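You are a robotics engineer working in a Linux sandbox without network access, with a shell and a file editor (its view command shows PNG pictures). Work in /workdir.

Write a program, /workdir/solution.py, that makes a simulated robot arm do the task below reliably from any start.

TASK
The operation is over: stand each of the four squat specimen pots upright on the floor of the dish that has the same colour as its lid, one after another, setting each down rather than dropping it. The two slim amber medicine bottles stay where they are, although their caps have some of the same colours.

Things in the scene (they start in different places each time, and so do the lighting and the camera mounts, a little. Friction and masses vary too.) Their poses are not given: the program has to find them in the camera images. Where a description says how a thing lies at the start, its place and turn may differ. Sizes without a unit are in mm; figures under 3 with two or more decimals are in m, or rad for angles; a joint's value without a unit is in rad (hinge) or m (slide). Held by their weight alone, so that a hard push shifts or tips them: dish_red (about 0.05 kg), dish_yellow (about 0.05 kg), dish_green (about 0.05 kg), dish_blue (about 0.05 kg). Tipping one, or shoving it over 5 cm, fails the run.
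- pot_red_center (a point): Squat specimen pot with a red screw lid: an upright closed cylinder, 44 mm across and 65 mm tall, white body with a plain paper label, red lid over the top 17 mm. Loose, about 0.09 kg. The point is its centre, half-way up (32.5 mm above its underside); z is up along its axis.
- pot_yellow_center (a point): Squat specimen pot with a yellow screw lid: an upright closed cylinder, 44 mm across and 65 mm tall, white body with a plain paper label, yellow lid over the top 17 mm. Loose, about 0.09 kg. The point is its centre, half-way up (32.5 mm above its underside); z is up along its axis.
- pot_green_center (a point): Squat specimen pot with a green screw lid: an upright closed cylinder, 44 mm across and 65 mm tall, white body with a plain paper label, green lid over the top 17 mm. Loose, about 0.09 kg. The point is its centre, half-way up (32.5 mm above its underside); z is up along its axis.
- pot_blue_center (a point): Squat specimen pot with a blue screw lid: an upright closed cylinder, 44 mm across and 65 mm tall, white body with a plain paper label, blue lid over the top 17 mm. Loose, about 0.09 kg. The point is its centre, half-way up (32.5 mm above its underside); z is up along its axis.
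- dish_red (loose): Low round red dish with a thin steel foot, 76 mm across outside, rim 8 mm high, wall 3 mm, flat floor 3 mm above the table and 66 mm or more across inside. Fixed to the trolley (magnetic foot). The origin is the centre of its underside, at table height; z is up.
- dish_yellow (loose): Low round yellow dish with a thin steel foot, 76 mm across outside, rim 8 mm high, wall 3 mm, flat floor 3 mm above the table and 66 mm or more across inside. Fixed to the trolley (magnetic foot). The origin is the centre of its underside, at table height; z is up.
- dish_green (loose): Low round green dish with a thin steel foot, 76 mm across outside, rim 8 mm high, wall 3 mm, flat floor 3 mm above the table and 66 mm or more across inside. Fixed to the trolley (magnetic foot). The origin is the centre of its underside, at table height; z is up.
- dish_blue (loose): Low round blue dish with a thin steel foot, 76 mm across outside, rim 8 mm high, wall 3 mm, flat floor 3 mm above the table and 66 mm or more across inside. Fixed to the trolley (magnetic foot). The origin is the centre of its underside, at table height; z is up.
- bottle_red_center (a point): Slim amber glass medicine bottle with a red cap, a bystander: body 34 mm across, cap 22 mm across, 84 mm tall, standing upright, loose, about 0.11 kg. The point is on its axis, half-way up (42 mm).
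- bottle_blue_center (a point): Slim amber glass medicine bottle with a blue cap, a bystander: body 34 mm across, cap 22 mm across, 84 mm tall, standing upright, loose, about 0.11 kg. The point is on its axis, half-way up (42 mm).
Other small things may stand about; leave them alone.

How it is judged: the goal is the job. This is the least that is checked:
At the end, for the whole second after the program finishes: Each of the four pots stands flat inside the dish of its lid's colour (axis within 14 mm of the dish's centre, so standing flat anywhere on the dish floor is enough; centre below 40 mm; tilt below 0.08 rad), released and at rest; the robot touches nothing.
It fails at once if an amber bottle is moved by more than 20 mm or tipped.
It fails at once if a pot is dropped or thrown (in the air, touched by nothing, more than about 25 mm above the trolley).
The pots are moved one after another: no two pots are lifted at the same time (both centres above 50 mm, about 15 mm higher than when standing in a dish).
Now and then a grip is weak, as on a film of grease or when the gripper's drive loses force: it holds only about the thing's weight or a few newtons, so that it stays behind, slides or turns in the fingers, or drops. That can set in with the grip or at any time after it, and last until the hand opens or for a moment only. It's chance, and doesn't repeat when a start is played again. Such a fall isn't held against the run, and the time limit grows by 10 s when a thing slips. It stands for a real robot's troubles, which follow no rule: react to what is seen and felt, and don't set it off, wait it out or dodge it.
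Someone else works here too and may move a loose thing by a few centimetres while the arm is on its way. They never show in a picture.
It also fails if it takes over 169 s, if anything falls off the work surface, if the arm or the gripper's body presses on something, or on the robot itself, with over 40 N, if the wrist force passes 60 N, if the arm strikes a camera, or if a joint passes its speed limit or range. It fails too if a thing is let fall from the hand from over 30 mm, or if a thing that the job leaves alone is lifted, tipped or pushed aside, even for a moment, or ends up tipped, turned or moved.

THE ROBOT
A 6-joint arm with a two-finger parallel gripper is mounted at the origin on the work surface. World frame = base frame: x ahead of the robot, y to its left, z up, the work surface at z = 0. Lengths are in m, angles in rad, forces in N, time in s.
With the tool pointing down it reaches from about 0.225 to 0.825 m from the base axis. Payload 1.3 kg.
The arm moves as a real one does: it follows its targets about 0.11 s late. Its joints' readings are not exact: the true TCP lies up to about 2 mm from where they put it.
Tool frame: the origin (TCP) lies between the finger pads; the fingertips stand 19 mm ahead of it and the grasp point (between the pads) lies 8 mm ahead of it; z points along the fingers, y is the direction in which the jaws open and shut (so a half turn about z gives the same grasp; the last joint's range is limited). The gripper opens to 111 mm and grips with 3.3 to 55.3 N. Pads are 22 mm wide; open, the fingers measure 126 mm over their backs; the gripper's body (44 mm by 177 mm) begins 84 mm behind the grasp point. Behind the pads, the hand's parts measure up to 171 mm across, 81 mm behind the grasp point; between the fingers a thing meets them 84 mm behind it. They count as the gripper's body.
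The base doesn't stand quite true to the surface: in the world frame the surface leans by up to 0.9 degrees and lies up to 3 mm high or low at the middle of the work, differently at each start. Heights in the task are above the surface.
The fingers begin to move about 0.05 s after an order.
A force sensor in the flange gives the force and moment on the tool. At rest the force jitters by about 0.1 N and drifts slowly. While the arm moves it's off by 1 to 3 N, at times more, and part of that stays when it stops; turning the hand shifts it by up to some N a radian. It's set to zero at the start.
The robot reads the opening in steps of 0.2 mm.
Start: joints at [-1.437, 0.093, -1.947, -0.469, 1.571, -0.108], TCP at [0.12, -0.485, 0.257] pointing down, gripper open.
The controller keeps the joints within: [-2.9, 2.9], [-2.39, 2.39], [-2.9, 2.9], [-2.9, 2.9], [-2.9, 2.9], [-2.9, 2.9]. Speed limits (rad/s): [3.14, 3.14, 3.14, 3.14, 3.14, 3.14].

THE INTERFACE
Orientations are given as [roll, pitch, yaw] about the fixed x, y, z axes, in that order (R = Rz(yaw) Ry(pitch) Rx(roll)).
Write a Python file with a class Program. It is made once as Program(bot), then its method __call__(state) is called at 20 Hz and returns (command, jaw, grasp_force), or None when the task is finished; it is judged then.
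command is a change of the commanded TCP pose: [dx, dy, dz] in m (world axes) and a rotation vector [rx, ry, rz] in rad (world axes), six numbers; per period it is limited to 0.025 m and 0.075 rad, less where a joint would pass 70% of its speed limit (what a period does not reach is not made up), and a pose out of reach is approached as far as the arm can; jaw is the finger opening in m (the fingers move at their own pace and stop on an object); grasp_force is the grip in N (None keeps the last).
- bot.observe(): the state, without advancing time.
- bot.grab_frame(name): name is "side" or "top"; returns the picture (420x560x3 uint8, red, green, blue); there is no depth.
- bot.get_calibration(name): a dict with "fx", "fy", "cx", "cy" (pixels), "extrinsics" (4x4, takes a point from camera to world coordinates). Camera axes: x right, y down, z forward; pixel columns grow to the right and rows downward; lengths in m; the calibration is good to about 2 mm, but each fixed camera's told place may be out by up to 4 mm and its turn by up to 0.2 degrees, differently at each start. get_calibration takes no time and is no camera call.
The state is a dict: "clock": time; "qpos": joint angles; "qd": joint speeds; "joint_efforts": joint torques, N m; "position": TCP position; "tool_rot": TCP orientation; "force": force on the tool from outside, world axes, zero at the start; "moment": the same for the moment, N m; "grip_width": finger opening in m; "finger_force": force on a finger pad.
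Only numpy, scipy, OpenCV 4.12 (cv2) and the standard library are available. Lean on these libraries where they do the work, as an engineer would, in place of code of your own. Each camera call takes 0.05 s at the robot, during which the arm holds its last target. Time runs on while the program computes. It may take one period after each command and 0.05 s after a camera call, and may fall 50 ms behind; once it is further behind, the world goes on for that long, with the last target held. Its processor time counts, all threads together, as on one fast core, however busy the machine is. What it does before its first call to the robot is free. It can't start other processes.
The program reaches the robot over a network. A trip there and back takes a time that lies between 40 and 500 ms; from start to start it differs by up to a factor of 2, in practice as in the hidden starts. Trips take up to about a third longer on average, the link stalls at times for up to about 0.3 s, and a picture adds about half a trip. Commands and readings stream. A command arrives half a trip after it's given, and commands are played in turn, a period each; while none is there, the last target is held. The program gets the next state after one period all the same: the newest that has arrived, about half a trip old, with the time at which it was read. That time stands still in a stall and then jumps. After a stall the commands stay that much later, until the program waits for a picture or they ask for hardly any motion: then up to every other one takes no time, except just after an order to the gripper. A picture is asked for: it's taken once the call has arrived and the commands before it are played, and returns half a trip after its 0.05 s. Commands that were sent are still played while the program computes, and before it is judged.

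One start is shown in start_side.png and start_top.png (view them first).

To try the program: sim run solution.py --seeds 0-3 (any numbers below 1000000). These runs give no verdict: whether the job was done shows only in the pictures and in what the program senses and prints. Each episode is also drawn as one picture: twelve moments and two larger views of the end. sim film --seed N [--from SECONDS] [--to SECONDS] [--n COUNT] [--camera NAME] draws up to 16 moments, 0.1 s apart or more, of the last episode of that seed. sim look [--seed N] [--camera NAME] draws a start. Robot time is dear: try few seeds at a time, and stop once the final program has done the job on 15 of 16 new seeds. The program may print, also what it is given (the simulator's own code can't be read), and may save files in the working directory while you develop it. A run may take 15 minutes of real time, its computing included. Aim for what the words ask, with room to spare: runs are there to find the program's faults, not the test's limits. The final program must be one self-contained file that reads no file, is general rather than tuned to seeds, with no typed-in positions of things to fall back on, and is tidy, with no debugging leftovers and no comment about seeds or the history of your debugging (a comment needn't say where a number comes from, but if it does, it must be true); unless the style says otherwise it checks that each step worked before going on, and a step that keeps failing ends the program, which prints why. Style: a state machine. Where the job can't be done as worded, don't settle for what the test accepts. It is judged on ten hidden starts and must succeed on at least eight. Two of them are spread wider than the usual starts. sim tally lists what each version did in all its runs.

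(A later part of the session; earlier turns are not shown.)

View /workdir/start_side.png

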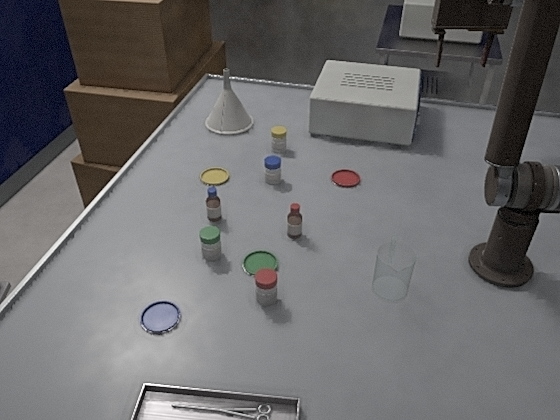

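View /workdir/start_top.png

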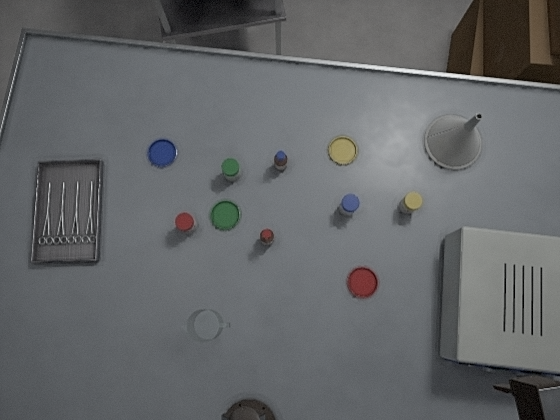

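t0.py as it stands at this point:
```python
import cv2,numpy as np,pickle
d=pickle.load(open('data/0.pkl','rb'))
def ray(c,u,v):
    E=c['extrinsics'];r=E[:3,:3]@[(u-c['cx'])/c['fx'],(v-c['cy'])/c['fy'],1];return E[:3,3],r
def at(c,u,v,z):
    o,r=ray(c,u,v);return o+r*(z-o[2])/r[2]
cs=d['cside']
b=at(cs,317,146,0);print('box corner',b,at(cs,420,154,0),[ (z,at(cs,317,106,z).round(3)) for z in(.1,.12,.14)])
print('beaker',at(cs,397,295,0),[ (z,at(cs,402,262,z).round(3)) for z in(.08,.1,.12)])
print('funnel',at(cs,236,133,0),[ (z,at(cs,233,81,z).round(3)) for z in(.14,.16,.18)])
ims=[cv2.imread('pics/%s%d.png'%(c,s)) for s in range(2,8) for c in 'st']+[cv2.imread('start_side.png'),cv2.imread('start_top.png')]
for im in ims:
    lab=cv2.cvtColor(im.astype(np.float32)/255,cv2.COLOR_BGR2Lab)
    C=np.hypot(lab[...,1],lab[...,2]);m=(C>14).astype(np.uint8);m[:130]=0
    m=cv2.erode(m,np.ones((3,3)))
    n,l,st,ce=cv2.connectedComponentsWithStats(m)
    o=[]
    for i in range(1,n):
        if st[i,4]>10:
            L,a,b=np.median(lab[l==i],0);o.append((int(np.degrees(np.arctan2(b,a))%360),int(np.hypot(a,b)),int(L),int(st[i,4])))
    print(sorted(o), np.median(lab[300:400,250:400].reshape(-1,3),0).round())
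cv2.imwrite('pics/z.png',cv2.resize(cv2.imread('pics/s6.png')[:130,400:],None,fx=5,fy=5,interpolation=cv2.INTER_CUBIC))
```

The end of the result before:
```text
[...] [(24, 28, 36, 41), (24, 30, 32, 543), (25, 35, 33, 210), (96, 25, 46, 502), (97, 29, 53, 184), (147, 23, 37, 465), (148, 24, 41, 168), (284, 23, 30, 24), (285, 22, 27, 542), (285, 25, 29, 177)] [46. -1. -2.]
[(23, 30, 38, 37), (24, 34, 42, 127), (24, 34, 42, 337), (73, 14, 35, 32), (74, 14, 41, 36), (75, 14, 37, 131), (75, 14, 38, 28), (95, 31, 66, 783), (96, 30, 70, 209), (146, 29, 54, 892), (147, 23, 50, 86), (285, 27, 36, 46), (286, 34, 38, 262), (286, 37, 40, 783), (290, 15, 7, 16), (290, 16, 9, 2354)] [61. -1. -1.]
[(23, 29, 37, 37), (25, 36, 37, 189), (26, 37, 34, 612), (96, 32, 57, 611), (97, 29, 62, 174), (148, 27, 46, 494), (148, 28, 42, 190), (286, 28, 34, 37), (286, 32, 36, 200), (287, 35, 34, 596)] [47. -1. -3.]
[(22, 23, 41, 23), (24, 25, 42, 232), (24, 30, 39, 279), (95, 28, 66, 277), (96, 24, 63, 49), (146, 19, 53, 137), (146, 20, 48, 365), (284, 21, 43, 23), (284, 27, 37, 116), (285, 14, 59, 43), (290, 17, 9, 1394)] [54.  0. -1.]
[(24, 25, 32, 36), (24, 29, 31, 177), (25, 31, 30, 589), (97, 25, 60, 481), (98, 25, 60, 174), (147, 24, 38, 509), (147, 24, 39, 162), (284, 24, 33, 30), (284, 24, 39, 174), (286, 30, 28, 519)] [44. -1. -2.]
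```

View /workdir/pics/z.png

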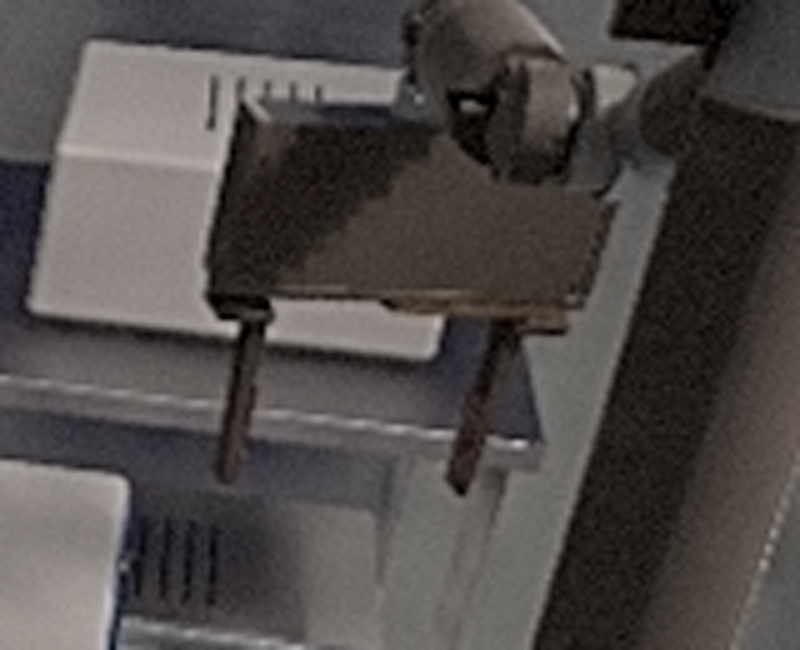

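```bash
cd /workdir; cat > solution.py <<'E'
"""Stand each specimen pot in the dish that has the colour of its lid.

Lids, caps and dishes are found by matching their outlines in the two cameras. A pot is gripped
from above, carried low around the other things, centred over its dish by sight and lowered until
the wrist feels the floor. Every state of the machine is a generator that yields one robot command
per period and returns the next state.
"""
from dataclasses import dataclass

import cv2
import numpy as np
from scipy import ndimage, sparse
from scipy.optimize import least_squares
from scipy.sparse.csgraph import dijkstra
from scipy.spatial.transform import Rotation

PERIOD = 0.05
TIME_LIMIT = 169.0
HUES = {"red": 25.0, "yellow": 92.0, "green": 146.0, "blue": 285.0}  # CIELAB, degrees
BOTTLE_COLOURS = ("red", "blue")
REACH = (0.225, 0.825)
DISH_FLOOR = 0.003

# Heights of the TCP above the surface.
GRASP_HEIGHT = 0.053
PEEK_HEIGHT = 0.098     # fingertips just above a pot
HOVER_HEIGHT = 0.122    # fingertips above a bottle
TRAVEL_HEIGHT = 0.200

# Heights of a carried pot's underside above the surface.
LOW_CARRY = 0.022
HIGH_CARRY = 0.110

JAW_OPEN = 0.074
GRIP_FORCE = 15.0
FINGER_THICKNESS = 0.008
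LOAD_RADIUS = 0.033     # a pot and the fingers round it
HAND_HALF_LENGTH = 0.089

TRAVEL_SPEED = 0.30
CARRY_SPEED = 0.13
LEG_LENGTH = 0.22       # a carried pot is looked at about this often
TOUCH_FORCE = 4.0
BUMP_FORCE = 9.0

SEEN = 0.45             # share of an outline that must match
SLIP = 0.007            # shift of a lid in the hand that counts as a slip
CENTRED = 0.003         # aim for a held pot in its dish
PLACED = 0.007          # a released pot further off centre is placed again
MAX_TRIES = 5


@dataclass(frozen=True)
class Shape:
    """An upright thing: its overall radius and the coloured cylinder by which it is found."""
    kind: str
    radius: float
    colour_radius: float
    colour_low: float
    height: float

    @property
    def colour_middle(self):
        return (self.colour_low + self.height) / 2


DISH = Shape("dish", 0.038, 0.037, 0.003, 0.008)
POT = Shape("pot", 0.022, 0.022, 0.048, 0.065)
BOTTLE = Shape("bottle", 0.017, 0.011, 0.068, 0.084)


@dataclass(eq=False)
class Thing:
    shape: Shape
    colour: str
    xy: np.ndarray = None
    seen: bool = False

    def __str__(self):
        return f"{self.colour} {self.shape.kind}"


class GiveUp(Exception):
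    """The job cannot be carried on; the message says why."""


def distance(a, b):
    return np.linalg.norm(np.subtract(a, b), axis=-1)


def square_grid(centre, half_width, step):
    ticks = np.arange(-half_width, half_width + step / 2, step)
    return centre + np.stack(np.meshgrid(ticks, ticks), axis=-1).reshape(-1, 2)


def jaw_axis(yaw):
    return np.array([np.sin(yaw), -np.cos(yaw)])


# ---------------------------------------------------------------------------------------- vision

class Camera:
    """A pinhole camera and its newest picture."""

    def __init__(self, calibration):
        self.focal = np.array([calibration["fx"], calibration["fy"]])
        self.centre = np.array([calibration["cx"], calibration["cy"]])
        extrinsics = np.asarray(calibration["extrinsics"])
        self.axes, self.origin = extrinsics[:3, :3], extrinsics[:3, 3]
        self.lightness = None
        self.colours = {}

    def corrected(self, correction):
        """Axes and origin after a shift and a turn, given as six numbers."""
        turn = Rotation.from_rotvec(correction[3:]).as_matrix()
        return turn @ self.axes, self.origin + correction[:3]

    def project(self, points, pose=None):
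        axes, origin = pose or (self.axes, self.origin)
        local = (points - origin) @ axes
        return local[..., :2] / local[..., 2:] * self.focal + self.centre

    def back_project(self, pixels, z):
        rays = np.insert((pixels - self.centre) / self.focal, 2, 1.0, axis=-1) @ self.axes.T
        return self.origin[:2] + rays[..., :2] * (z - self.origin[2]) / rays[..., 2:]

    def load(self, picture):
        """Rate every pixel from 0 to 1 for each of the four colours."""
        lightness, a, b = cv2.split(cv2.cvtColor(picture.astype(np.float32) / 255, cv2.COLOR_RGB2Lab))
        a -= np.median(a[::8, ::8])
        b -= np.median(b[::8, ::8])
        self.lightness = lightness
        for colour, hue in HUES.items():
            cos, sin = float(np.cos(np.radians(hue))), float(np.sin(np.radians(hue)))
            chroma = a * cos + b * sin - np.abs(a * sin - b * cos) * 1.2
            self.colours[colour] = np.clip((chroma - 3) / 17, 0, 1)

    def outline(self, foot, radius, low, high):
        """The picture polygon of an upright cylinder."""
        angles = np.linspace(0, 2 * np.pi, 40, endpoint=False)
        ring = radius * np.stack([np.cos(angles), np.sin(angles)], axis=1)
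        points = foot + np.vstack([np.insert(ring, 2, z, axis=1) for z in (low, high)])
        return cv2.convexHull(self.project(points).astype(np.float32))[:, 0]

    def template(self, shape, foot):
        """An edge filter that answers 1 to the whole outline of the shape's coloured part."""
        polygon = (self.outline(foot, shape.colour_radius, shape.colour_low, shape.height)
                   - self.project(foot + [0, 0, shape.colour_middle]))
        half, zoom = int(np.abs(polygon).max()) + 7, 8
        size = 2 * half + 1
        fine = np.zeros((size * zoom, size * zoom), np.float32)
        cv2.fillConvexPoly(fine, np.round((polygon + half + 0.5) * zoom - 0.5).astype(np.int32), 1.0)
        filled = cv2.resize(fine, (size, size), interpolation=cv2.INTER_AREA)
        sharp = cv2.GaussianBlur(filled, (0, 0), 0.7)
        kernel = sharp - cv2.GaussianBlur(filled, (0, 0), 2.0)
        return kernel / (kernel * sharp).sum()

    def scores(self, thing, feet):
        """How well the thing's outline matches with its underside at each of some nearby points."""
        kernel = self.template(thing.shape, feet.mean(axis=0))
        pixels = self.project(feet + [0, 0, thing.shape.colour_middle])
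        field = self.colours[thing.colour]
        margin = len(kernel) // 2 + 4
        corner = np.maximum(pixels.min(axis=0).astype(int) - margin, 0)
        end = np.maximum(pixels.max(axis=0).astype(int) + margin, 0)
        patch = field[corner[1]:end[1], corner[0]:end[0]]
        if min(patch.shape) < 4:
            return np.zeros(len(feet))
        response = cv2.filter2D(patch, -1, kernel, borderType=cv2.BORDER_REPLICATE)
        return ndimage.map_coordinates(response, (pixels - corner).T[::-1], order=3)


class Scene:
    """What is known of the surface and of the things on it."""

    def __init__(self, bot):
        self.cameras = {name: Camera(bot.get_calibration(name)) for name in ("side", "top")}
        self.dishes = {colour: Thing(DISH, colour) for colour in HUES}
        self.pots = {colour: Thing(POT, colour) for colour in HUES}
        self.bottles = [Thing(BOTTLE, colour) for colour in BOTTLE_COLOURS]
        self.things = [*self.dishes.values(), *self.pots.values(), *self.bottles]
        self.plane = np.zeros(3)  # height at self.middle, slope along x, slope along y
        self.middle = np.zeros(2)

    def surface(self, xy):
        return self.plane[0] + (xy - self.middle) @ self.plane[1:]

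    def above(self, xy, height):
        return np.concatenate([xy, (self.surface(xy) + height)[..., None]], axis=-1)

    def standing_height(self, thing):
        in_dish = thing.shape is POT and any(
            distance(thing.xy, dish.xy) < DISH.radius for dish in self.dishes.values())
        return DISH_FLOOR if in_dish else 0.0

    def tall_things(self, but):
        return [thing for thing in self.things if thing.shape is not DISH and thing is not but]

    def off_centre(self, colour):
        return distance(self.pots[colour].xy, self.dishes[colour].xy)

    def locate(self, thing, near, span, height, views):
        """The best place for a thing within span of near, and the better view's score there."""
        for half_width, step in ((span, 0.002), (0.004, 0.00025)):
            grid = square_grid(near, half_width, step)
            feet = self.above(grid, height)
            scores = np.array([self.cameras[view].scores(thing, feet) for view in views])
            best = np.argmax((np.maximum(scores, 0) ** 2).sum(axis=0))
            near = grid[best]
        return near, scores[:, best].max()

    def search(self, thing):
        """Look for a thing in the whole top picture; the place and its score."""
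        top = self.cameras["top"]
        below = np.append(top.origin[:2], 0.0)
        response = cv2.filter2D(top.colours[thing.colour], -1, top.template(thing.shape, below))
        rows, columns = np.nonzero(response > SEEN / 2)
        places = top.back_project(np.stack([columns, rows], axis=1), thing.shape.colour_middle)
        radii = distance(places, 0)
        scores = response[rows, columns] * ((radii > REACH[0]) & (radii < REACH[1]))
        if not scores.any():
            return None, 0.0
        return self.locate(thing, places[np.argmax(scores)], 0.01, 0.0, ["top"])

    def survey(self):
        """Find everything from scratch; the things that could not be found."""
        for thing in self.things:
            thing.xy, score = self.search(thing)
            thing.seen = score > SEEN
        missing = [thing for thing in self.things if not thing.seen]
        if not missing:
            self.adjust()
        return missing

    def adjust(self):
        """Fit the surface, the camera errors and the things' places to both pictures together."""
        places = np.array([thing.xy for thing in self.things])
        heights = np.array([thing.shape.colour_middle for thing in self.things])
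        self.middle = places.mean(axis=0)
        sightings = []
        for view, camera in self.cameras.items():
            found = [self.locate(thing, thing.xy, 0.024, 0.0, [view]) for thing in self.things]
            pixels = camera.project(self.above(np.array([xy for xy, _ in found]), heights))
            weights = np.array([[3 * score ** 2 * (score > SEEN)] for _, score in found])
            sightings.append((camera, pixels, weights))
        spread = np.array([0.002, 0.008, 0.008] + 2 * ([0.0025] * 3 + [0.002] * 3))

        def unpack(unknowns):
            errors = unknowns[:15] * spread
            return errors[:3], errors[3:].reshape(2, 6), places + unknowns[15:].reshape(-1, 2) / 1000

        def residuals(unknowns):
            plane, corrections, xy = unpack(unknowns)
            points = np.column_stack([xy, plane[0] + (xy - self.middle) @ plane[1:] + heights])
            misses = [(camera.project(points, camera.corrected(correction)) - pixels) * weights
                      for (camera, pixels, weights), correction in zip(sightings, corrections)]
            return np.concatenate([np.ravel(misses), unknowns[:15]])

        fit = least_squares(residuals, np.zeros(15 + places.size), loss="soft_l1", f_scale=2.0,
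                            ftol=1e-5)
        self.plane, corrections, places = unpack(fit.x)
        for camera, correction in zip(self.cameras.values(), corrections):
            camera.axes, camera.origin = camera.corrected(correction)
        for thing, xy in zip(self.things, places):
            thing.xy = xy

    def track(self, thing, views):
        """Follow a standing thing. One that is hidden keeps its place and is marked as not seen."""
        height = self.standing_height(thing)
        xy, score = self.locate(thing, thing.xy, 0.008, height, views)
        if score < 0.7:
            far_xy, far_score = self.locate(thing, thing.xy, 0.08, height, views)
            if far_score > score + 0.15:
                xy, score = far_xy, far_score
        thing.seen = score > SEEN
        if thing.seen:
            thing.xy = xy


class FloorPlan:
    """A grid over the work area that knows the clutter and plans routes for a carried pot."""
    CELL = 0.005
    SAFE_GAP = 0.010

    def __init__(self, scene):
        self.scene = scene
        places = np.array([thing.xy for thing in scene.things])
        self.corner, end = places.min(axis=0) - 0.18, places.max(axis=0) + 0.18
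        ticks = [np.arange(low, high, self.CELL) for low, high in zip(self.corner, end)]
        self.cells = np.stack(np.meshgrid(*ticks, indexing="ij"), axis=-1)
        self.clutter_distance = self.find_clutter()

    def find_clutter(self):
        """Each cell's distance from sharp edges in the top picture that no known thing explains."""
        top = self.scene.cameras["top"]
        smooth = cv2.GaussianBlur(top.lightness, (0, 0), 1.0)
        edges = np.hypot(*np.gradient(smooth)) > 1.3
        surround = cv2.medianBlur((smooth * 2.55).astype(np.uint8), 61) / 2.55
        shaded = cv2.dilate(smooth, np.ones((5, 5))) < surround + 4
        own, shadows = np.zeros((2, *smooth.shape), np.uint8)
        for thing in self.scene.things:
            foot, shape = self.scene.above(thing.xy, 0.0), thing.shape
            body = top.outline(foot, shape.radius + 0.016, 0.0, shape.height)
            cv2.fillConvexPoly(own, body.round().astype(np.int32), 1)
            if shape is not DISH:
                shadow = top.outline(foot, shape.radius + shape.height, 0.0, 0.0)
                cv2.fillConvexPoly(shadows, shadow.round().astype(np.int32), 1)
        edges &= (own == 0) & ~(shaded & (shadows > 0))
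        _, labels, stats, _ = cv2.connectedComponentsWithStats(edges.astype(np.uint8))
        edges &= stats[labels, cv2.CC_STAT_AREA] > 25
        pixels = top.project(self.scene.above(self.cells, 0.0)).astype(np.float32)
        clutter = cv2.remap(edges.astype(np.float32), pixels, None, cv2.INTER_LINEAR, borderValue=1.0)
        return ndimage.distance_transform_edt(clutter < 0.2) * self.CELL

    def index(self, xy):
        index = np.round((xy - self.corner) / self.CELL).astype(int)
        return tuple(np.clip(index, 0, np.array(self.cells.shape[:2]) - 1).T)

    @staticmethod
    def gap(points, things):
        """Distance from each point to the nearest side of any of the things."""
        return np.min([distance(points, thing.xy) - thing.shape.radius for thing in things], axis=0)

    def choose_yaw(self, xy, pot):
        """A turn of the hand that keeps it clear of things and lets the side camera see the lid."""
        sight = xy - self.scene.cameras["side"].origin[:2]
        facing = np.arctan2(-sight[1], -sight[0])
        best_view = min((facing, facing - np.pi), key=lambda yaw: abs(yaw - np.arctan2(xy[1], xy[0])))
        best_view += np.pi * np.round((np.arctan2(xy[1], xy[0]) - best_view) / np.pi)
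        best_view = facing - np.pi

        def cost(yaw):
            ends = np.outer([-1, 1], jaw_axis(yaw))
            fingers = xy + ends * (JAW_OPEN / 2 + FINGER_THICKNESS / 2)
            finger_gap = self.gap(fingers, self.scene.tall_things(pot)).min() - 0.010
            hand_gap = self.clutter_distance[self.index(xy + ends * HAND_HALF_LENGTH)].min()
            return ((yaw - best_view) ** 2 + 4 * max(0, 1 - finger_gap / 0.022) ** 2
                    + 1.5 * max(0, 1 - hand_gap / 0.05) ** 2)

        return min(best_view + np.radians(np.arange(-60, 91, 5)), key=cost)

    def route(self, pot, start, goal):
        """A smooth route that keeps well away from things, and the height to carry the pot at."""
        tall = self.scene.tall_things(pot)
        others = [dish for dish in self.scene.dishes.values() if dish.colour != pot.colour]
        tall_gap = self.gap(self.cells, tall) - LOAD_RADIUS
        radii = distance(self.cells, 0)
        cost = (1 + 12 * np.clip(1 - tall_gap / 0.05, 0, None) ** 2
                + 200 * (tall_gap < self.SAFE_GAP + self.CELL)
                + 6 * np.clip(1 - (self.gap(self.cells, others) - POT.radius) / 0.015, 0, 1)
                + 30 * np.clip(1 - self.clutter_distance / 0.09, 0, None) ** 2
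                + 500 * ((radii < REACH[0] + 0.05) | (radii > REACH[1] - 0.05)))
        route = self.cheapest(cost, start, goal)
        route = np.vstack([start, route[1:-1], goal])
        padded = np.pad(route, ((12, 12), (0, 0)), mode="reflect", reflect_type="odd")
        route = ndimage.gaussian_filter1d(padded, 3.0, axis=0)[12:-12]
        gaps = self.gap(route, tall) - LOAD_RADIUS
        passable = gaps.min() > min(self.SAFE_GAP, gaps[0] - 0.002, gaps[-1] - 0.002)
        return route, LOW_CARRY if passable else HIGH_CARRY

    def cheapest(self, cost, start, goal):
        """The cells of the cheapest way across a cost map."""
        numbers = np.arange(cost.size).reshape(cost.shape)
        inner, flat = numbers[2:-2, 2:-2].ravel(), cost.ravel()
        steps = np.array([(1, 0), (0, 1), (1, 1), (1, -1), (2, 1), (2, -1), (1, 2), (1, -2)])
        sources = np.tile(inner, len(steps))
        targets = sources + np.repeat(steps @ [cost.shape[1], 1], len(inner))
        weights = (flat[sources] + flat[targets]) * np.repeat(distance(steps, 0), len(inner))
        graph = sparse.csr_matrix((weights, (sources, targets)), shape=(cost.size, cost.size))
        _, previous = dijkstra(graph, directed=False, indices=numbers[self.index(goal)],
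                               return_predecessors=True)
        way = [numbers[self.index(start)]]
        while previous[way[-1]] >= 0:
            way.append(previous[way[-1]])
        return self.cells.reshape(-1, 2)[way]

    def free_spot(self, pot, xy):
        """The nearest place where a pot can stand on the bare surface."""
        room = np.minimum.reduce([self.gap(self.cells, self.scene.dishes.values()) - 0.035,
                                  self.gap(self.cells, self.scene.tall_things(pot)) - 0.060,
                                  self.clutter_distance - 0.080])
        spots = self.cells[room > 0]
        return spots[np.argmin(distance(spots, xy))]


# ---------------------------------------------------------------------------------------- motion

class Arm:
    """Motions of the arm and the gripper, as generators of commands."""
    LAG = 0.15

    def __init__(self):
        self.state = None
        self.trip = 0.5  # network round trip, measured at every picture
        self.jaw = JAW_OPEN
        self.position = self.rotation = None  # where the commands sent so far lead

    @property
    def clock(self):
        return self.state["clock"]

    @property
    def delay(self):
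        """Time from giving a command to sensing its effect."""
        return self.trip + self.LAG

    @property
    def yaw(self):
        return self.rotation.as_euler("xyz")[2]

    def adopt_readings(self):
        self.position = np.array(self.state["position"])
        self.rotation = Rotation.from_euler("xyz", self.state["tool_rot"])

    def step(self, position, rotation):
        command = np.concatenate([position - self.position, (rotation * self.rotation.inv()).as_rotvec()])
        self.position, self.rotation = position, rotation
        return command, self.jaw, GRIP_FORCE

    def hold(self, seconds):
        end = self.clock + seconds
        while self.clock < end:
            yield np.zeros(6), self.jaw, GRIP_FORCE

    def settle(self):
        """Wait until the commands have been played and the arm stands still."""
        yield from self.hold(self.delay + 0.1)
        deadline = self.clock + 1.5
        while self.clock < deadline and np.abs(self.state["qd"]).max() > 0.02:
            yield from self.hold(PERIOD / 2)

    def follow(self, points, yaw, speed, stop=None):
        """Go along a polyline, easing in and out, while turning to yaw. False if stop() cut it short."""
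        points = np.vstack([self.position, points])
        along = np.append(0, np.cumsum(distance(points[1:], points[:-1]) + 1e-9))
        start = self.rotation
        turn = (Rotation.from_euler("xyz", [np.pi, 0, yaw]) * start.inv()).as_rotvec()
        cruise = max(along[-1] / speed, np.linalg.norm(turn) / 0.9, PERIOD)
        ramp = np.hanning(int(np.clip(cruise / PERIOD, 3, 9)) + 2)[1:-1]
        pace = np.convolve(np.ones(int(np.ceil(cruise / PERIOD))), ramp)
        for share in np.cumsum(pace) / pace.sum():
            if stop and stop():
                return False
            position = np.array([np.interp(share * along[-1], along, axis) for axis in points.T])
            yield self.step(position, Rotation.from_rotvec(share * turn) * start)
        return True

    def move(self, position, speed, stop=None):
        return (yield from self.follow([position], self.yaw, speed, stop))

    def rise_to(self, z, speed=0.2):
        if z > self.position[2]:
            yield from self.move(np.append(self.position[:2], z), speed)

    def travel(self, goal, yaw, z):
        """Swing round the base at height z or higher, then go down to the goal."""
        yield from self.rise_to(z)
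        ends = np.array([self.position, [*goal[:2], max(z, goal[2])]])
        radius, angle, height = np.linspace(*np.column_stack(
            [distance(ends[:, :2], 0), np.arctan2(ends[:, 1], ends[:, 0]), ends[:, 2]]), 30).T
        arc = np.column_stack([radius * np.cos(angle), radius * np.sin(angle), height])
        yield from self.follow(arc, yaw, TRAVEL_SPEED)
        yield from self.move(goal, 0.2)

    def arrive(self):
        """Stop, and make up for what the arm fell short of its target."""
        goal, yaw = self.position, self.yaw
        yield from self.settle()
        self.adopt_readings()
        yield from self.follow([goal], yaw, 0.05)

    def pressed(self, limit):
        """A test of whether the tool is pushed up by more than limit, compared with now."""
        rest = self.state["force"][2]
        return lambda: self.state["force"][2] - rest > limit

    def set_jaw(self, opening):
        """Open or shut the fingers and wait until they have stopped."""
        self.jaw = opening
        yield from self.hold(self.delay + 0.1)
        deadline, width = self.clock + 3.0, np.inf
        while self.clock < deadline and abs(self.state["grip_width"] - width) > 0.0005:
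            width = self.state["grip_width"]
            yield from self.hold(0.12)

    def holds_pot(self):
        return abs(self.state["grip_width"] - 2 * POT.radius) < 0.005


# --------------------------------------------------------------------------------- state machine

class Program:
    def __init__(self, bot):
        cv2.setNumThreads(1)
        cv2.cvtColor(np.zeros((1, 1, 3), np.float32), cv2.COLOR_RGB2Lab)  # builds OpenCV's tables
        self.bot = bot
        self.arm = Arm()
        self.scene = Scene(bot)
        self.plan = None
        self.home = None
        self.tries = {}
        self.pot = self.dish = None
        self.hang = None        # height of the TCP above the held pot's underside
        self.offset = None      # where the held pot is seen, relative to the TCP
        self.commands = self.run()

    def __call__(self, state):
        self.arm.state = state
        return next(self.commands, None)

    def run(self):
        state = self.survey
        try:
            while state:
                print(f"{self.arm.clock:6.1f} s  {state.__name__}")
                state = yield from state()
        except GiveUp as reason:
            print(f"Stopped: {reason}.")

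    # Helpers of the states.

    def count_try(self, step, limit=MAX_TRIES):
        self.tries[step] = self.tries.get(step, 0) + 1
        if self.tries[step] > limit:
            raise GiveUp(f"could not {step} in {limit} tries")

    def photograph(self, views):
        for view in views:
            before = self.bot.observe()["clock"]
            picture = self.bot.grab_frame(view)
            self.arm.state = self.bot.observe()
            trip = np.clip((self.arm.clock - before - PERIOD) / 1.5, 0.05, 0.7)
            self.arm.trip += 0.4 * (trip - self.arm.trip)
            self.scene.cameras[view].load(picture)

    def look(self, views, held=None):
        """Take pictures and follow every thing but a held pot."""
        self.photograph(views)
        for thing in self.scene.things:
            if thing is not held:
                self.scene.track(thing, views)
        yield from self.arm.hold(PERIOD / 2)

    def tcp_height(self):
        position = self.arm.state["position"]
        return position[2] - self.scene.surface(position[:2])

    def sight_held_pot(self, height):
        """Where the pot in the hand is, given the height of its underside; None if it isn't seen."""
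        xy, score = self.scene.locate(self.pot, self.arm.state["position"][:2], 0.04, height, ["side"])
        if score < SEEN:
            return None
        self.pot.xy = xy
        return xy - self.arm.state["position"][:2]

    def check_load(self):
        """Look at the carried pot; None if all is well, else the state that deals with it."""
        yield from self.arm.arrive()
        yield from self.look(["side"], held=self.pot)
        if not self.arm.holds_pot():
            print(f"The {self.pot} has left the hand.")
            self.pot.xy = self.arm.position[:2]
            return self.release
        offset = self.sight_held_pot(self.tcp_height() - self.hang)
        if offset is not None and distance(offset, self.offset) > SLIP:
            print(f"The {self.pot} has slipped in the fingers.")
            return self.put_aside
        return None

    def touch_down(self, floor):
        """Lower the held pot until it rests on a floor expected at the given height."""
        arm = self.arm
        touching = arm.pressed(TOUCH_FORCE)
        rest = self.scene.above(arm.position[:2], floor + self.hang)
        if arm.position[2] > rest[2] + 0.006:
            yield from arm.move(rest + [0, 0, 0.005], 0.03, stop=touching)
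        yield from arm.move(rest - [0, 0, 0.008], 0.003 / arm.delay, stop=touching)
        yield from arm.settle()
        return touching()

    # The states.

    def survey(self):
        """Find all the things, the surface and the clutter."""
        self.count_try("find every pot, dish and bottle", 3)
        self.arm.adopt_readings()
        self.home = self.arm.position, self.arm.yaw
        self.photograph(["side", "top"])
        missing = self.scene.survey()
        if missing:
            print("Not found:", ", ".join(map(str, missing)))
            return self.survey
        self.plan = FloorPlan(self.scene)
        yield from self.arm.settle()
        self.arm.adopt_readings()
        return self.choose

    def choose(self):
        """Take the nearest pot whose dish is free, best one that can be carried low."""
        scene = self.scene
        waiting = [pot for pot in scene.pots.values() if scene.off_centre(pot.colour) > PLACED]
        if not waiting:
            return self.inspect
        waiting.sort(key=lambda pot: distance(pot.xy, self.arm.position[:2]))
        free = [pot for pot in waiting
                if self.plan.gap(scene.dishes[pot.colour].xy, scene.tall_things(pot)) > LOAD_RADIUS]
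        easy = (pot for pot in free
                if self.plan.route(pot, pot.xy, scene.dishes[pot.colour].xy)[1] == LOW_CARRY)
        self.pot = next(easy, (free or waiting)[0])
        self.dish = scene.dishes[self.pot.colour]
        self.count_try(f"stand the {self.pot} in its dish")
        yield from self.arm.hold(PERIOD / 2)
        return self.approach

    def approach(self):
        """Go over the pot and look at it again."""
        arm, pot = self.arm, self.pot
        goal = self.scene.above(pot.xy, HOVER_HEIGHT)
        yaw = self.plan.choose_yaw(pot.xy, pot)
        arm.jaw = JAW_OPEN
        if distance(goal[:2], arm.position[:2]) > 0.06:
            yield from arm.travel(goal, yaw, self.scene.surface(pot.xy) + TRAVEL_HEIGHT)
        else:
            yield from arm.rise_to(goal[2])
            yield from arm.follow([goal], yaw, 0.15)
        yield from arm.arrive()
        yield from self.look(["top", "side"])
        if not pot.seen:
            return self.inspect
        if distance(pot.xy, goal[:2]) > 0.006:
            self.count_try(f"get over the {pot}", 8)
            return self.approach
        return self.descend

    def descend(self):
        """Lower the open fingers round the pot, with a last look just above its lid."""
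        arm, pot = self.arm, self.pot
        xy, floor = pot.xy, self.scene.standing_height(pot)
        yield from arm.move(self.scene.above(xy, floor + PEEK_HEIGHT), 0.08)
        yield from arm.arrive()
        yield from self.look(["side"])
        if not pot.seen or distance(pot.xy, xy) > 0.006:
            self.count_try(f"get over the {pot}", 8)
            return self.approach
        bumped = arm.pressed(BUMP_FORCE)
        if not (yield from arm.move(self.scene.above(xy, floor + GRASP_HEIGHT), 0.04, stop=bumped)):
            print("The fingers met something on the way down.")
            return self.withdraw
        return self.grasp

    def grasp(self):
        """Shut the fingers and note how the pot sits between them."""
        floor = self.scene.standing_height(self.pot)
        yield from self.arm.arrive()
        yield from self.arm.set_jaw(0.0)
        if not self.arm.holds_pot():
            print(f"The fingers missed the {self.pot}.")
            return self.release
        yield from self.look(["side"], held=self.pot)
        self.hang = self.tcp_height() - floor
        self.offset = self.sight_held_pot(floor)
        if self.offset is None or distance(self.offset, 0) > 0.015:
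            print(f"The {self.pot} is not seen squarely in the hand.")
            return self.release
        return self.lift

    def lift(self):
        """Raise the pot a little and see that it has come along."""
        yield from self.arm.rise_to(self.scene.surface(self.pot.xy) + LOW_CARRY + self.hang, 0.05)
        return (yield from self.check_load()) or self.carry

    def carry(self):
        """Take the pot one leg of the way to its dish."""
        arm, plan = self.arm, self.plan
        self.count_try(f"carry the {self.pot} to its dish", 20)
        route, height = plan.route(self.pot, arm.position[:2] + self.offset, self.dish.xy)
        route = route[:self.leg_end(route, height) + 1]
        arrived = distance(route[-1], self.dish.xy) < 0.001
        points = self.scene.above(route - self.offset, height + self.hang)
        if height == HIGH_CARRY:
            yield from arm.rise_to(points[0, 2], 0.1)
        yaw = plan.choose_yaw(route[-1], self.pot)
        yield from arm.follow(points, yaw, CARRY_SPEED, stop=lambda: not arm.holds_pot())
        return (yield from self.check_load()) or (self.centre if arrived else self.carry)

    def leg_end(self, route, height):
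        """Where to stop for a look: now and then over bare surface, and just short of the dish."""
        along = np.append(0, np.cumsum(distance(route[1:], route[:-1])))
        bare = self.plan.gap(route, self.scene.dishes.values()) > POT.radius + 0.006
        stops = np.flatnonzero(bare & (along > 0.04))
        if height == HIGH_CARRY or not len(stops):
            return len(route) - 1
        length = along[stops[-1]] / np.ceil(along[stops[-1]] / LEG_LENGTH)
        return stops[np.argmin(np.abs(along[stops] - length))]

    def centre(self):
        """Bring the pot over the middle of its dish, as both were last seen."""
        miss = self.dish.xy - self.pot.xy
        if distance(miss, 0) > 0.012:
            return self.carry
        yield from self.arm.move(self.arm.position + [*miss, 0], 0.04)
        return self.set_down

    def set_down(self):
        """Lower the pot to the floor of the dish and see that it is centred there."""
        arm = self.arm
        felt = yield from self.touch_down(DISH_FLOOR)
        yield from self.look(["side"], held=self.pot)
        offset = self.sight_held_pot(DISH_FLOOR)
        miss = self.dish.xy - self.pot.xy
        if offset is None or not arm.holds_pot() or not felt or distance(miss, 0) < 2 * CENTRED:
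            return self.release
        self.count_try(f"centre the {self.pot} in its dish")
        self.offset = offset
        return self.lift

    def put_aside(self):
        """Stand a slipping pot down, so as to take a fresh grip."""
        yield from self.touch_down(0.0)
        return self.release

    def release(self):
        """Open the fingers."""
        yield from self.arm.set_jaw(JAW_OPEN)
        if self.arm.state["grip_width"] < JAW_OPEN - 0.008:
            self.count_try("open the gripper", 3)
            return self.release
        return self.withdraw

    def withdraw(self):
        """Rise clear of the pot and see where it stands."""
        arm = self.arm
        yield from arm.rise_to(self.scene.surface(arm.position[:2]) + HOVER_HEIGHT, 0.1)
        yield from self.look(["side"])
        return self.choose if self.pot.seen else self.inspect

    def inspect(self):
        """Move the arm out of sight and check the whole scene with both cameras."""
        arm, scene = self.arm, self.scene
        self.count_try("see all four pots standing in their dishes")
        yield from arm.travel(*self.home, scene.surface(arm.position[:2]) + TRAVEL_HEIGHT)
        yield from arm.settle()
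        yield from self.look(["top", "side"])
        lost = [thing for thing in scene.things if not thing.seen]
        if lost:
            print("Not seen standing:", ", ".join(map(str, lost)))
            return self.inspect
        if any(scene.off_centre(colour) > PLACED for colour in HUES):
            return self.choose
        print("Done. Off centre:", ", ".join(f"{c} {scene.off_centre(c) * 1000:.1f} mm" for c in HUES))
        return None
E
cat > t1.py <<'E'
import pickle,sys,time,cv2,numpy as np,glob
import solution as S
np.set_printoptions(precision=4,suppress=True)
out=[]
for f in sys.argv[1:]:
    d=pickle.load(open(f,'rb'))
    class B:
        def get_calibration(s,n): return d['c'+n]
    sc=S.Scene(B())
    for n in sc.cameras: sc.cameras[n].load(d[n][0])
    t=time.time(); print(sc.survey(),time.time()-t, sc.plane)
    for th in sc.things:
        print(th,th.xy,*[ '%s %.2f'%(((r[0]-th.xy)*1000).round(1),r[1]) for r in [sc.locate(th,th.xy,.008,0,[v]) for v in('side','top')]])
    t=time.time();[sc.track(th,['side','top']) for th in sc.things];print('track',time.time()-t)
    t=time.time();p=S.FloorPlan(sc);print('plan',time.time()-t)
    im=d['top'][0][...,::-1].copy();top=sc.cameras['top']
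    for u in top.project(sc.above(p.cells[p.clutter_distance==0],0.)): cv2.circle(im,tuple(u.round().astype(int)),0,(255,0,255))
    for c,pot in sc.pots.items():
        t=time.time();r,h=p.route(pot,pot.xy,sc.dishes[c].xy);print(c,h,time.time()-t,p.choose_yaw(pot.xy,pot))
        cv2.polylines(im,[top.project(sc.above(r,0.)).round().astype(np.int32)],False,dict(red=(0,0,255),green=(0,255,0),blue=(255,0,0),yellow=(0,255,255))[c])
    out.append(im)
while len(out)%2: out.append(out[0]*0)
cv2.imwrite('pics/z.png',cv2.resize(np.vstack([np.hstack(out[i:i+2]) for i in range(0,len(out),2)]),None,fx=1.5,fy=1.5))
E
python3 t1.py data/*.pkl
```

View /workdir/pics/z.png

```text
[] 0.23561596870422363 [ 0.0007 -0.0103  0.0031]
red dish [ 0.6817 -0.0182] [ 0.2 -0.7] 0.80 [0. 0.] 0.92
yellow dish [0.3922 0.2058] [0.3 0. ] 0.93 [-0.5 -0.5] 0.90
green dish [0.5468 0.1178] [0.  0.3] 0.95 [-0.2 -0.3] 0.91
blue dish [ 0.541  -0.0616] [0.  0.5] 0.99 [-0.2 -0.2] 0.93
red pot [0.5306 0.2542] [ 0.  -0.2] 1.00 [-0.2  0.5] 1.00
yellow pot [0.634  0.0923] [-0.8  1.5] 0.90 [ 0.2 -0.5] 0.93
green pot [ 0.3926 -0.1469] [ 0.  -0.8] 0.91 [0.  0.3] 0.91
blue pot [ 0.4916 -0.2709] [ 0.  -1.5] 0.99 [0.  0.5] 0.98
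red bottle [ 0.6571 -0.2423] [-0.2  1.5] 0.97 [ 0.  -0.3] 0.96
blue bottle [0.6085 0.2614] [-0.2 -0.2] 0.94 [0.8 0.8] 0.92
track 0.043550729751586914
plan 0.015110969543457031
red 0.022 0.022753000259399414 -0.8891036360826434
yellow 0.022 0.022441864013671875 -1.1176118651552143
green 0.022 0.021387338638305664 -1.439981996051277
blue 0.022 0.021266698837280273 -1.3688652448255751
[] 0.21802282333374023 [ 0.0004 -0.0045  0.0106]
red dish [0.5663 0.1251] [0.  0.3] 0.96 [ 0.  -0.5] 0.90
yellow dish [ 0.5407 -0.166 ] [0.2 0.8] 0.93 [-0.2 -0.5] 0.89
green dish [0.6405 0.2231] [-0.2  0.3] 0.93 [ 0.  -0.3] 0.90
blue dish [ 0.7149 -0.0188] [0.  0.3] 0.86 [ 0.  -0.2] 0.92
red pot [ 0.6083 -0.0692] [ 0.  -0.5] 1.01 [0.2 0.3] 1.00
yellow pot [ 0.5973 -0.2658] [0.2 0. ] 0.91 [-0.2  0. ] 0.92
green pot [ 0.463  -0.0093] [ 0.3 -0.7] 0.91 [0.3 0.3] 0.91
blue pot [0.462  0.2898] [ 0.  -0.5] 0.92 [0.3 0.8] 0.96
red bottle [0.4625 0.1227] [-0.2  0.5] 0.97 [ 0.  -0.3] 0.99
blue bottle [0.6512 0.1031] [-0.2 -2. ] 0.60 [0.  0.3] 0.92
track 0.04401683807373047
plan 0.014472723007202148
red 0.022 0.017917871475219727 -1.1981656971905248
yellow 0.022 0.01655292510986328 -1.2689271011642616
green 0.022 0.018006324768066406 -1.3285321744179346
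blue 0.022 0.019672870635986328 -1.2076507222311479
```

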